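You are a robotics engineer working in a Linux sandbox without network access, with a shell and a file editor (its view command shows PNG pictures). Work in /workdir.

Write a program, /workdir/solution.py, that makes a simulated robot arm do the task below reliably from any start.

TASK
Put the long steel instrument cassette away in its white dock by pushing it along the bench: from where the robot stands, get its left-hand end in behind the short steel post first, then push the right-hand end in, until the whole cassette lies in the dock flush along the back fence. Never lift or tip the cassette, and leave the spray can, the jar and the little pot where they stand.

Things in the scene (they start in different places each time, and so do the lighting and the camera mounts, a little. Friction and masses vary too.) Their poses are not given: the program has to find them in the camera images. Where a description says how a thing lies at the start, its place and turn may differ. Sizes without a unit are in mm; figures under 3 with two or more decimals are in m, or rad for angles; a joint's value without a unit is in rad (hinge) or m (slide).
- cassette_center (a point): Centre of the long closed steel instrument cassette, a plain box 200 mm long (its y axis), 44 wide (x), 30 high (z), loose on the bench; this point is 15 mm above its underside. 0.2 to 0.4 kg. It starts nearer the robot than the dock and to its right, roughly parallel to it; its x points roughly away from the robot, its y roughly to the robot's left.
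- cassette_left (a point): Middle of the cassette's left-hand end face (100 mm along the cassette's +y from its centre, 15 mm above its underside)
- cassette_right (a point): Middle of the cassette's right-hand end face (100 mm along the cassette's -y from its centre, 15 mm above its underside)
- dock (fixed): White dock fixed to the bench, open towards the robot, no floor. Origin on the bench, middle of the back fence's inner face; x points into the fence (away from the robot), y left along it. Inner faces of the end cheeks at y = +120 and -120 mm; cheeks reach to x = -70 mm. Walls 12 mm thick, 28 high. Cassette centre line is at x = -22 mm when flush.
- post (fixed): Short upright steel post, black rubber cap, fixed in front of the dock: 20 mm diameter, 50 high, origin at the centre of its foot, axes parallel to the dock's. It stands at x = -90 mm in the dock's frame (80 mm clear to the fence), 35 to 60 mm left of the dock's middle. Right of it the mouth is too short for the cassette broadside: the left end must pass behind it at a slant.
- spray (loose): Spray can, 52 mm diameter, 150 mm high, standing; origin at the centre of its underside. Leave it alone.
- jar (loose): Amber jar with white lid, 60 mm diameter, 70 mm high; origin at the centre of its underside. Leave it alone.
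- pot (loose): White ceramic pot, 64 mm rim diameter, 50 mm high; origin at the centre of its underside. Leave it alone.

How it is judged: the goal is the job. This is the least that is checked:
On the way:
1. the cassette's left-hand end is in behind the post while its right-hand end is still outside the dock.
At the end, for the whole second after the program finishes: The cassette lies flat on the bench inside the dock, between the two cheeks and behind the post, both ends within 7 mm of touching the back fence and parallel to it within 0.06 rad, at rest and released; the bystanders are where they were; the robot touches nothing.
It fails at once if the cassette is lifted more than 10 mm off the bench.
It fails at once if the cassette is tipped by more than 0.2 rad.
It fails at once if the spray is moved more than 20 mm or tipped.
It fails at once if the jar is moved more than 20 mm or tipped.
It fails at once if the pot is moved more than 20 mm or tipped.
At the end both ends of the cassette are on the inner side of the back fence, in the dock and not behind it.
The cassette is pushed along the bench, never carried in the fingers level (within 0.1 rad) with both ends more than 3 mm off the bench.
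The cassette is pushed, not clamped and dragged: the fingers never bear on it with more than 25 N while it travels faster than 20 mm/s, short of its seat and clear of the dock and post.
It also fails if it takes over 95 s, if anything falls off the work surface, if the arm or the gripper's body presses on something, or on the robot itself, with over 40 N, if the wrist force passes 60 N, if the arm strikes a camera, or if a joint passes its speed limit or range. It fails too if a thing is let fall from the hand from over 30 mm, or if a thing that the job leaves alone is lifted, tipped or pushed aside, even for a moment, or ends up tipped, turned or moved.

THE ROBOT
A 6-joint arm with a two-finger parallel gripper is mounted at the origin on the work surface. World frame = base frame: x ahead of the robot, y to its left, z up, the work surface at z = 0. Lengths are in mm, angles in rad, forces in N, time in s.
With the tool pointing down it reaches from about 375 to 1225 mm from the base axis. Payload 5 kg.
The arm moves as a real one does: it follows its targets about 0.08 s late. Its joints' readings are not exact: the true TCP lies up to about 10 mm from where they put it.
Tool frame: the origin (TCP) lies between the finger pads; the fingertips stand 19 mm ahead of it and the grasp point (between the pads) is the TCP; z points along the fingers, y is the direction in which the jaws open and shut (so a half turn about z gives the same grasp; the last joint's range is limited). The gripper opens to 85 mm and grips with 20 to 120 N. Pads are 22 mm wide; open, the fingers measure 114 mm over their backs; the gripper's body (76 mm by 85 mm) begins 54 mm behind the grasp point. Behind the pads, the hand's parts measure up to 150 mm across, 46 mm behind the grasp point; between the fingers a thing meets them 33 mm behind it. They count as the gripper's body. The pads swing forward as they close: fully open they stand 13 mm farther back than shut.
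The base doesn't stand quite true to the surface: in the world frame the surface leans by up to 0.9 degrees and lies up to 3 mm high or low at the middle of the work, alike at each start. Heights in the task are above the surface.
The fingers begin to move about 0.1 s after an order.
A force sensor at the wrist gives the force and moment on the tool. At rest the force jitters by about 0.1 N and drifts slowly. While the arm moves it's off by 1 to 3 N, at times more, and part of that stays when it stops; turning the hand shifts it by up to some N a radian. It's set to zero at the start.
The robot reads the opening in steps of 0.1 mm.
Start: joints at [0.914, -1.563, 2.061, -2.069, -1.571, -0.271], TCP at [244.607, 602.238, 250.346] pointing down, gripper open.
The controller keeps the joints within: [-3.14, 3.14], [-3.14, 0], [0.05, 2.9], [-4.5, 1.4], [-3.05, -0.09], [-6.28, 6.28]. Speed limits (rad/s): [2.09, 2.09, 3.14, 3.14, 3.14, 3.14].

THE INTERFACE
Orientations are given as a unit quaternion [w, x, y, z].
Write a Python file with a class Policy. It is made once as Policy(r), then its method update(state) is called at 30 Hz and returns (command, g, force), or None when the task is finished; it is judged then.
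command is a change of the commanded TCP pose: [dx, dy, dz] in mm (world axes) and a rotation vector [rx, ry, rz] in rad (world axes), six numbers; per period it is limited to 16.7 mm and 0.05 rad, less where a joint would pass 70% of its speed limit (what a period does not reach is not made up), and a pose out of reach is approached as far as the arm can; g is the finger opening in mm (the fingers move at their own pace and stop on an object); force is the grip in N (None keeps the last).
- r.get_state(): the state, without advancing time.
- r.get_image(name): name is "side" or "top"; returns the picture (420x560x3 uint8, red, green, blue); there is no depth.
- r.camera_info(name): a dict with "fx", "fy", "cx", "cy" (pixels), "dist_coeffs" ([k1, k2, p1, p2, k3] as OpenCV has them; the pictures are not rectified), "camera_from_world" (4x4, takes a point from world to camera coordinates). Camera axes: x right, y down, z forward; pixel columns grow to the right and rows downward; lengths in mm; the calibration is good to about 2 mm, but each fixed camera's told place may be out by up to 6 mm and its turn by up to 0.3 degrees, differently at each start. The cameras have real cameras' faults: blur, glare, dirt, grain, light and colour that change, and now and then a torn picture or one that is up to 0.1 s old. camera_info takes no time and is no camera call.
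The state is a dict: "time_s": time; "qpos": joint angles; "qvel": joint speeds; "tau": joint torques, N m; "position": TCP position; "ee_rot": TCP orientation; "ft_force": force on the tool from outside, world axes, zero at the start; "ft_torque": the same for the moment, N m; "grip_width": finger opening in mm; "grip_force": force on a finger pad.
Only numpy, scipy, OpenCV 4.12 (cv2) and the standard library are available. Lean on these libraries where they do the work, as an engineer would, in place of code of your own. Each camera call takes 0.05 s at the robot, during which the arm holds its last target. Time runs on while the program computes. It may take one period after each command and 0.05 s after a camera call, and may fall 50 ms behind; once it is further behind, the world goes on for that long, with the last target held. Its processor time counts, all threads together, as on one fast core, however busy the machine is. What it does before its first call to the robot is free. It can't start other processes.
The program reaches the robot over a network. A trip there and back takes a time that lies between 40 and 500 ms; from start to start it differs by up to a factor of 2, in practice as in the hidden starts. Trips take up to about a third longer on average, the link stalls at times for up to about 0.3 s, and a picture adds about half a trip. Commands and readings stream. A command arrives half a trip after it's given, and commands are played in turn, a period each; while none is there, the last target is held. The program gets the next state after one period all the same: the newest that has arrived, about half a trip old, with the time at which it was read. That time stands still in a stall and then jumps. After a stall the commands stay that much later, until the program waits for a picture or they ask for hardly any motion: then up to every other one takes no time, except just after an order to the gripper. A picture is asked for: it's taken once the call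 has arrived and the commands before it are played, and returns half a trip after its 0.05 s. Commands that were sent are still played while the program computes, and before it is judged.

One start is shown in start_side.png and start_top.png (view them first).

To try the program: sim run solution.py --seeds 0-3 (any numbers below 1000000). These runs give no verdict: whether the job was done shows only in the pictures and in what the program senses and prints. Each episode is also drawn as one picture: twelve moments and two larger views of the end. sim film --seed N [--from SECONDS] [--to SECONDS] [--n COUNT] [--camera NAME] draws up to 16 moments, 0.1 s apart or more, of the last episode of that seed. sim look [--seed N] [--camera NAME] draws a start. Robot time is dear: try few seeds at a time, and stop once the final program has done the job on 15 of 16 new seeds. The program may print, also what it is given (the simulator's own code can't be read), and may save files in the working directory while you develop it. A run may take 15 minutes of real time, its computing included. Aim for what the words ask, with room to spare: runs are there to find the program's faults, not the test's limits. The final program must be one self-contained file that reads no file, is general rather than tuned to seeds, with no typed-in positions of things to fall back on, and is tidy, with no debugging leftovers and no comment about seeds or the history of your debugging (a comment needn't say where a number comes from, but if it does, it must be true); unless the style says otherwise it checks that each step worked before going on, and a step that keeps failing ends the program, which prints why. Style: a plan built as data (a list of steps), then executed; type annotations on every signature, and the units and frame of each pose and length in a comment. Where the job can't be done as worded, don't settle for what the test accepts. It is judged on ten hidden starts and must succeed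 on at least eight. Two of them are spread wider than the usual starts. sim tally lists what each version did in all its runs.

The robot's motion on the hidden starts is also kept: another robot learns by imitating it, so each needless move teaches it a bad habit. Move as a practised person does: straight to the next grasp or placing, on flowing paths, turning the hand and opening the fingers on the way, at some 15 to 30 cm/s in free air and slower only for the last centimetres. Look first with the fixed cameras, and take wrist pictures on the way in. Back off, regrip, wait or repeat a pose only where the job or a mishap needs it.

View /workdir/start_side.png

View /workdir/start_top.png

```bash
cd /workdir; ls -la; sim --help; sim run --help; sim look --help; sim film --help; python3 -V; nproc
```

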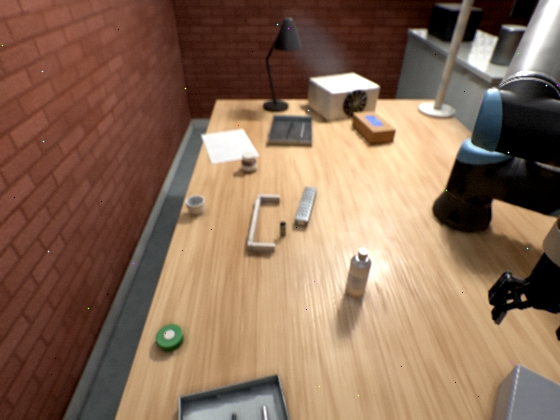

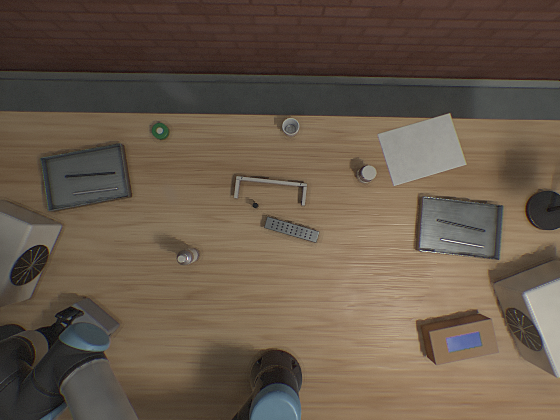

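```text
total 660
drwxr-xr-x  3 agent agent   4096 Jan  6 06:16 .
drwxr-xr-x 23 root  root    4096 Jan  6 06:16 ..
drwxr-xr-x  2 agent agent   4096 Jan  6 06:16 pics
-rw-r--r--  1 agent agent 325495 Jan  1  1970 start_side.png
-rw-r--r--  1 agent agent 335457 Jan  1  1970 start_top.png
usage: sim [-h] {run,look,film,tally} ...

positional arguments:
  {run,look,film,tally}

options:
  -h, --help            show this help message and exit
usage: sim run [-h] [--seeds SEEDS] [--film] program

positional arguments:
  program

options:
  -h, --help     show this help message and exit
  --seeds SEEDS
  --film
usage: sim look [-h] [--seed SEED] [--camera CAMERA]

options:
  -h, --help       show this help message and exit
  --seed SEED
  --camera CAMERA
usage: sim film [-h] [--seed SEED] [--from START] [--to STOP] [--n N]
                [--camera CAMERA]

options:
  -h, --help       show this help message and exit
  --seed SEED
  --from START
  --to STOP
  --n N
  --camera CAMERA
Python 3.13.15
4
```

```bash
cd /workdir; mkdir -p data; cat > probe.py <<'E'
import numpy as np, pickle, time, os
class Policy:
    def __init__(s,r):
        s.r=r
    def update(s,st):
        r=s.r
        d={'state':st,'info':{n:r.camera_info(n) for n in('top','side')},'top':[],'side':[]}
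        for i in range(3):
            for n in('top','side'):
                d[n].append(r.get_image(n)); print(r.get_state()['time_s'])
        k=len(os.listdir('/workdir/data'))
        fn='/workdir/data/p_%d.pkl'%(time.time()*1000)
        pickle.dump(d,open(fn,'wb')); print(fn)
        if k==0: print(st,d['info'])
        return None
E
sim run probe.py --seeds 0-3; ls data pics
```

```text
seed 0: ran (2.04 s)
  peaks (forces smoothed over 0.04 s; joint_speed as a share of its limit): {'wrist_N': 0.02, 'joint_speed': 0.0}
  printed:
    0.1
    0.225
    0.35
    0.475
    0.6
    0.7167
    /workdir/data/p_1799216256195.pkl
seed 1: ran (2.04 s)
  peaks (forces smoothed over 0.04 s; joint_speed as a share of its limit): {'wrist_N': 0.02, 'joint_speed': 0.0}
  printed:
    0.1
    0.225
    0.3417
    0.4667
    0.5917
    0.7167
    /workdir/data/p_1799216256824.pkl
seed 2: ran (2.12 s, 0.12 s of it while the program computed)
  peaks (forces smoothed over 0.04 s; joint_speed as a share of its limit): {'wrist_N': 0.02, 'joint_speed': 0.0}
  printed:
    0.1
    0.3333
    0.45
    0.5667
    0.6833
    0.8
    /workdir/data/p_1799216255782.pkl
    {'time_s': 0.0, 'qpos': array([ 0.91400284, -1.56329879,  2.06120128, -2.06879959, -1.5708011 ,
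           -0.27099755]), 'qvel': array([-0.00063835, -0.00087259,  0.00141812,  0.00027546,  0.00136303,
           -0.00140331]), 'tau': array([ 4.00519756e-01, -4.33028452e+01, -4.09077176e+01, -4.08310947e+00,
            9.65664461e-04, -1.54345111e-02]), 'position': array([244.6051758 , 602.23792806, 250.34454709]), 'ee_rot': array([-1.36574865e-05,  8.29547072e-01,  5.58436793e-01,  4.85596606e-05]), 'ft_force': array([0., 0., 0.]), 'ft_torque': array([-0.00020325,  0.00192352,  0.00145051]), 'grip_force': 0.0, 'grip_width': 85.342} {'top': {'fx': 320.88875, 'fy': 320.94125, 'cx': 280.62, 'cy': 202.71, 'dist_coeffs': array([-3.283e-02,  3.659e-02, -2.300e-04,  3.000e-05, -1.260e-02]), 'camera_from_world': array([[ 2.62542150e-03, -9.99172601e-01, -4.05859568e-02,
             1.48061341e+01],
           [-9.97749695e-01,  1.01808594e-04, -6.70487547e-02,
             6.22259814e+02],
           [ 6.69974107e-02,  4.06706572e-02, -9.96923891e-01,
             1.13744027e+03],
           [ 0.00000000e+00,  0.00000000e+00,  0.00000000e+00,
             1.00000000e+00]])}, 'side': {'fx': 343.35875000000004, 'fy': 342.92125000000004, 'cx': 282.20374999999996, 'cy': 209.5175, 'dist_coeffs': array([-5.412e-02,  6.110e-02, -9.800e-04, -9.000e-05, -2.060e-02]), 'camera_from_world': array([[-9.99935212e-01,  9.25581823e-03,  6.62579646e-03,
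             6.28420020e+02],
           [ 3.79641846e-04,  6.08875040e-01, -7.93266060e-01,
             4.47513387e+01],
           [-1.13766085e-02, -7.93212150e-01, -6.08839106e-01,
             1.18862337e+03],
           [ 0.00000000e+00,  0.00000000e+00,  0.00000000e+00,
             1.00000000e+00]])}}
seed 3: ran (2.2 s, 0.07 s of it while the program computed)
  peaks (forces smoothed over 0.04 s; joint_speed as a share of its limit): {'wrist_N': 0.02, 'joint_speed': 0.0}
  printed:
    0.1917
    0.325
    0.4667
    0.6
    0.7417
    0.875
    /workdir/data/p_1799216256657.pkl
4 run
data:
p_1799216255782.pkl
p_1799216256195.pkl
p_1799216256657.pkl
p_1799216256824.pkl

pics:
```

```bash
cd /workdir; sim run probe.py --seeds 4-15 | grep pkl; ls . run* pics; cat > view.py <<'E'
import pickle,glob,cv2,numpy as np
fs=sorted(glob.glob('data/p_*.pkl'))
for n in('top','side'):
    T=[]
    for f in fs:
        d=pickle.load(open(f,'rb'));I=d['info'][n];M=I['camera_from_world']
        p=M[:3,:3]@[620,0,0]+M[:3,3];u=int(I['fx']*p[0]/p[2]+I['cx']);v=int(I['fy']*p[1]/p[2]+I['cy'])
        T.append(cv2.resize(d[n][0][v-70:v+70,u-100:u+100,::-1],None,fx=2.4,fy=2.4,interpolation=cv2.INTER_CUBIC))
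        print(n,np.round(-M[:3,:3].T@M[:3,3]))
    cv2.imwrite(f'm_{n}.png',np.vstack([np.hstack(T[i:i+4]) for i in range(0,16,4)]))
E
python3 view.py
```

View /workdir/m_top.png

View /workdir/m_side.png

```text
    /workdir/data/p_1799216291864.pkl
    /workdir/data/p_1799216291213.pkl
    /workdir/data/p_1799216291867.pkl
    /workdir/data/p_1799216291234.pkl
    /workdir/data/p_1799216306582.pkl
    /workdir/data/p_1799216304912.pkl
    /workdir/data/p_1799216306847.pkl
    /workdir/data/p_1799216308010.pkl
    /workdir/data/p_1799216313307.pkl
    /workdir/data/p_1799216317685.pkl
    /workdir/data/p_1799216317315.pkl
    /workdir/data/p_1799216318282.pkl
.:
data
pics
probe.py
start_side.png
start_top.png

pics:
top [ 545.  -32. 1176.]
top [ 547.  -24. 1193.]
top [ 573.  -35. 1209.]
top [ 547.   -3. 1175.]
top [ 550.  -24. 1207.]
top [ 532.  -24. 1183.]
top [ 563.  -32. 1199.]
top [ 542.  -19. 1173.]
top [ 561.  -29. 1192.]
top [ 547.  -10. 1210.]
top [ 543.  -31. 1196.]
top [ 558.  -23. 1209.]
top [ 555.  -10. 1181.]
top [ 576.   -8. 1185.]
top [ 571.  -13. 1204.]
top [ 576.  -35. 1202.]
side [642. 910. 755.]
side [640. 901. 751.]
side [658. 912. 744.]
side [657. 899. 747.]
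side [647. 898. 765.]
side [633. 896. 745.]
side [633. 910. 745.]
side [642. 925. 738.]
side [633. 922. 749.]
side [665. 919. 746.]
side [651. 925. 744.]
side [657. 888. 755.]
side [658. 922. 766.]
side [634. 893. 759.]
side [664. 902. 757.]
side [661. 905. 746.]
ls: cannot access 'run*': No such file or directory
```

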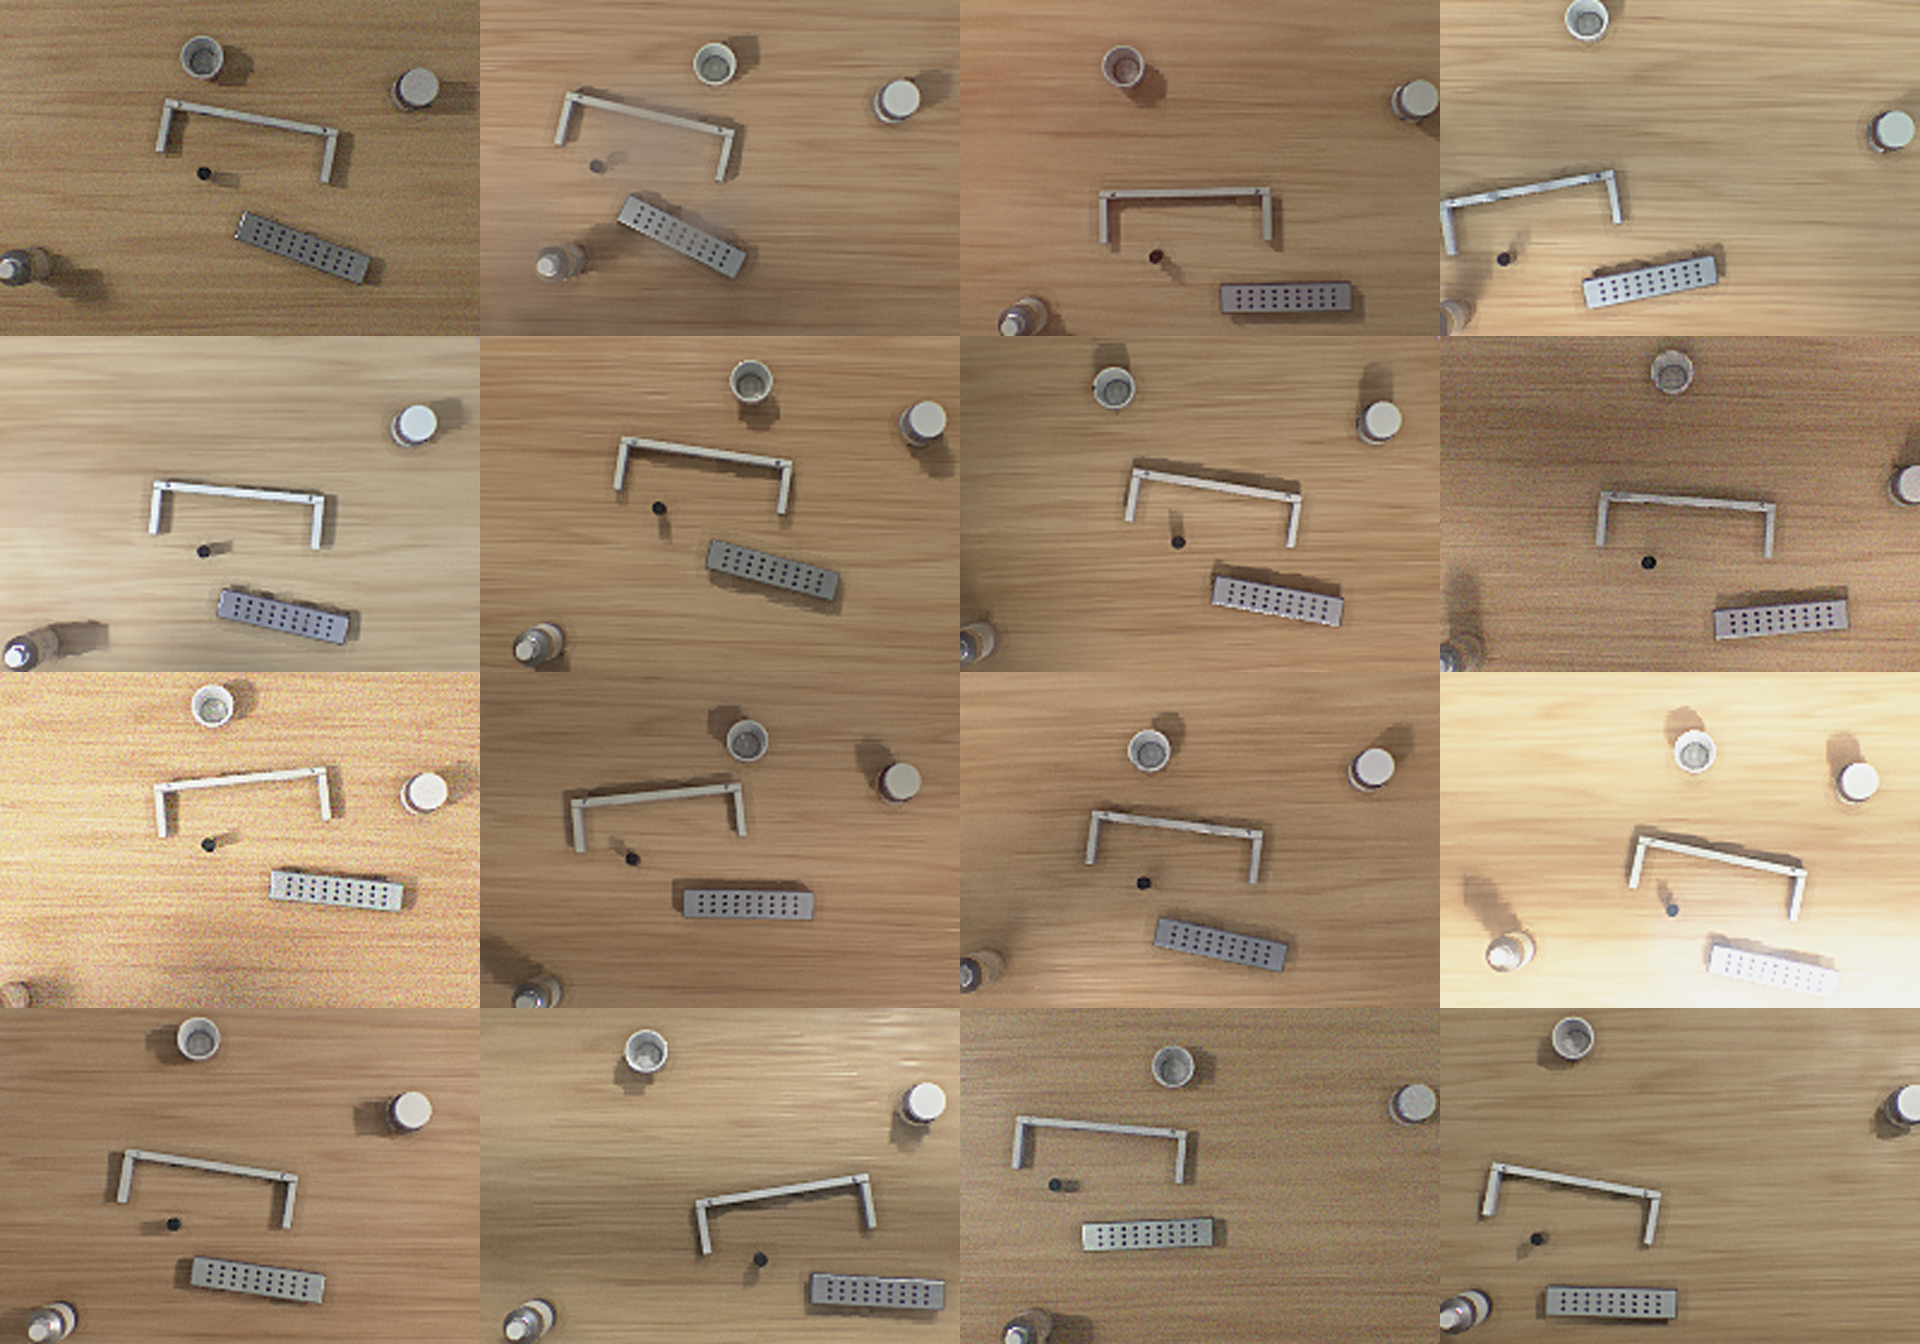

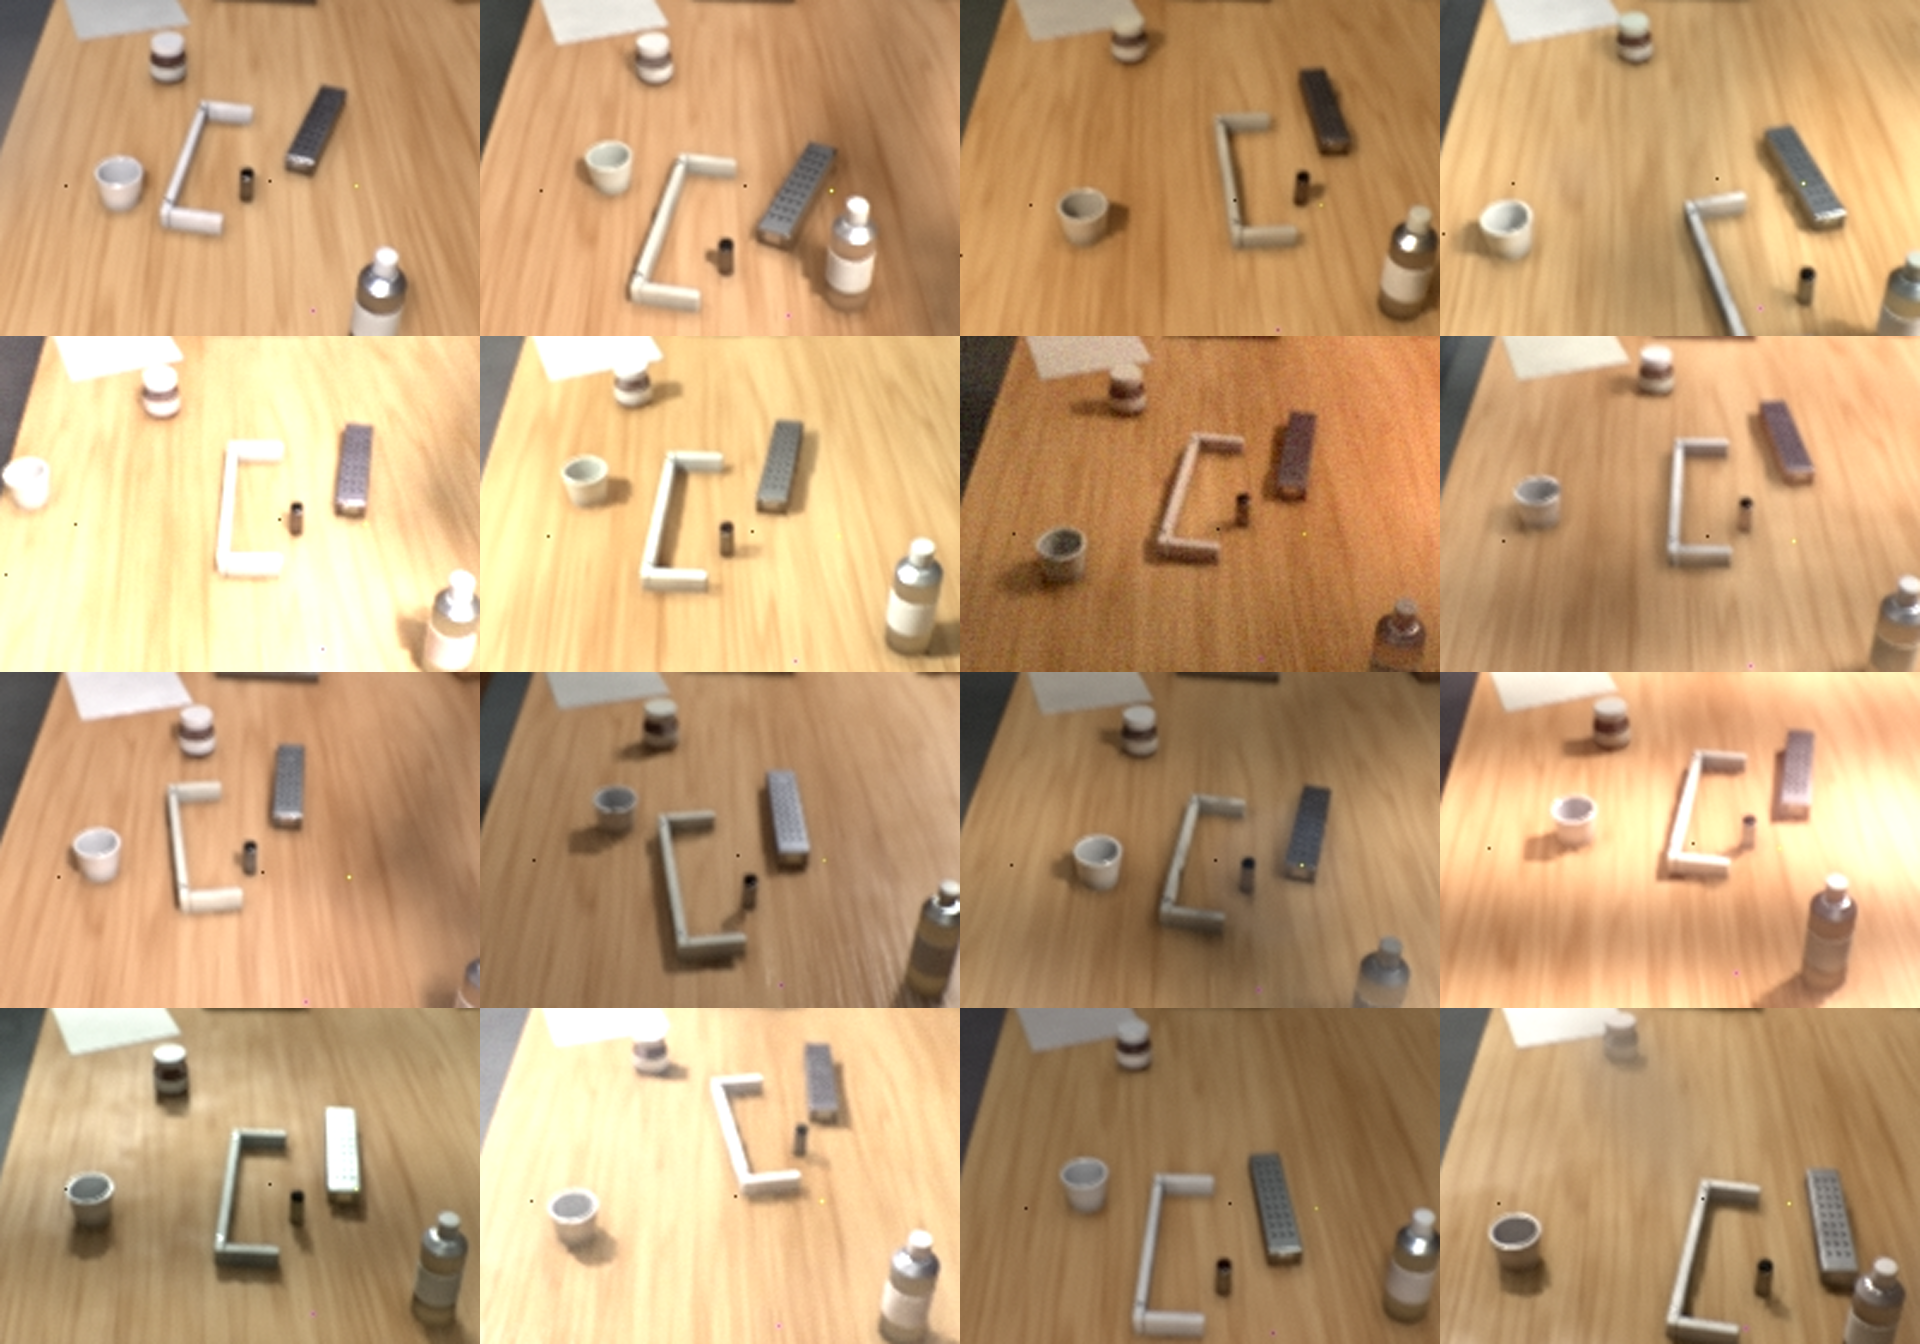

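```bash
cd /workdir; cat > v2.py <<'E'
import pickle,glob,cv2,numpy as np
fs=sorted(glob.glob('data/p_*.pkl'))
def rect(img,I,z,x0,y0,res,w,h):
    M=I['camera_from_world'];K=np.array([[I['fx'],0,I['cx']],[0,I['fy'],I['cy']],[0,0,1]])
    H=M[:3]@np.array([[0,-res,x0],[-res,0,y0],[0,0,z],[0,0,1]])
    a,b=cv2.initUndistortRectifyMap(K,I['dist_coeffs'],np.linalg.inv(H),np.eye(3),(w,h),cv2.CV_32FC1)
    return cv2.remap(img,a,b,cv2.INTER_CUBIC)
T=[];Z=[]
for f in fs:
    d=pickle.load(open(f,'rb'));im=np.mean(d['top'][:1],0).astype(np.float32)
    r=rect(im,d['info']['top'],29,900,400,2,400,300)
    r=cv2.GaussianBlur(r,(0,0),1)
    c=np.log((r[...,2]+10)/(r[...,0]+10))
    c8=np.clip(c*150+180,0,255).astype(np.uint8)
    c=c8.astype(float)-cv2.medianBlur(c8,71)
    T.append(np.clip(c*2+80,0,255).astype(np.uint8))
cv2.imwrite('a.png',np.vstack([np.hstack(T[i:i+4]) for i in range(0,16,4)]))
for i in (0,4,8,11):
    d=pickle.load(open(fs[i],'rb'));im=np.mean(d['top'],0).astype(np.float32)
    Z.append(rect(im,d['info']['top'],29,780,170,.5,900,700)[...,::-1])
cv2.imwrite('b.png',np.vstack([np.hstack(Z[:2]),np.hstack(Z[2:])]))
E
python3 v2.py
```

View /workdir/a.png

View /workdir/b.png

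```text
[ WARN:0@6.428] global loadsave.cpp:1063 imwrite_ Unsupported depth image for selected encoder is fallbacked to CV_8U.
```

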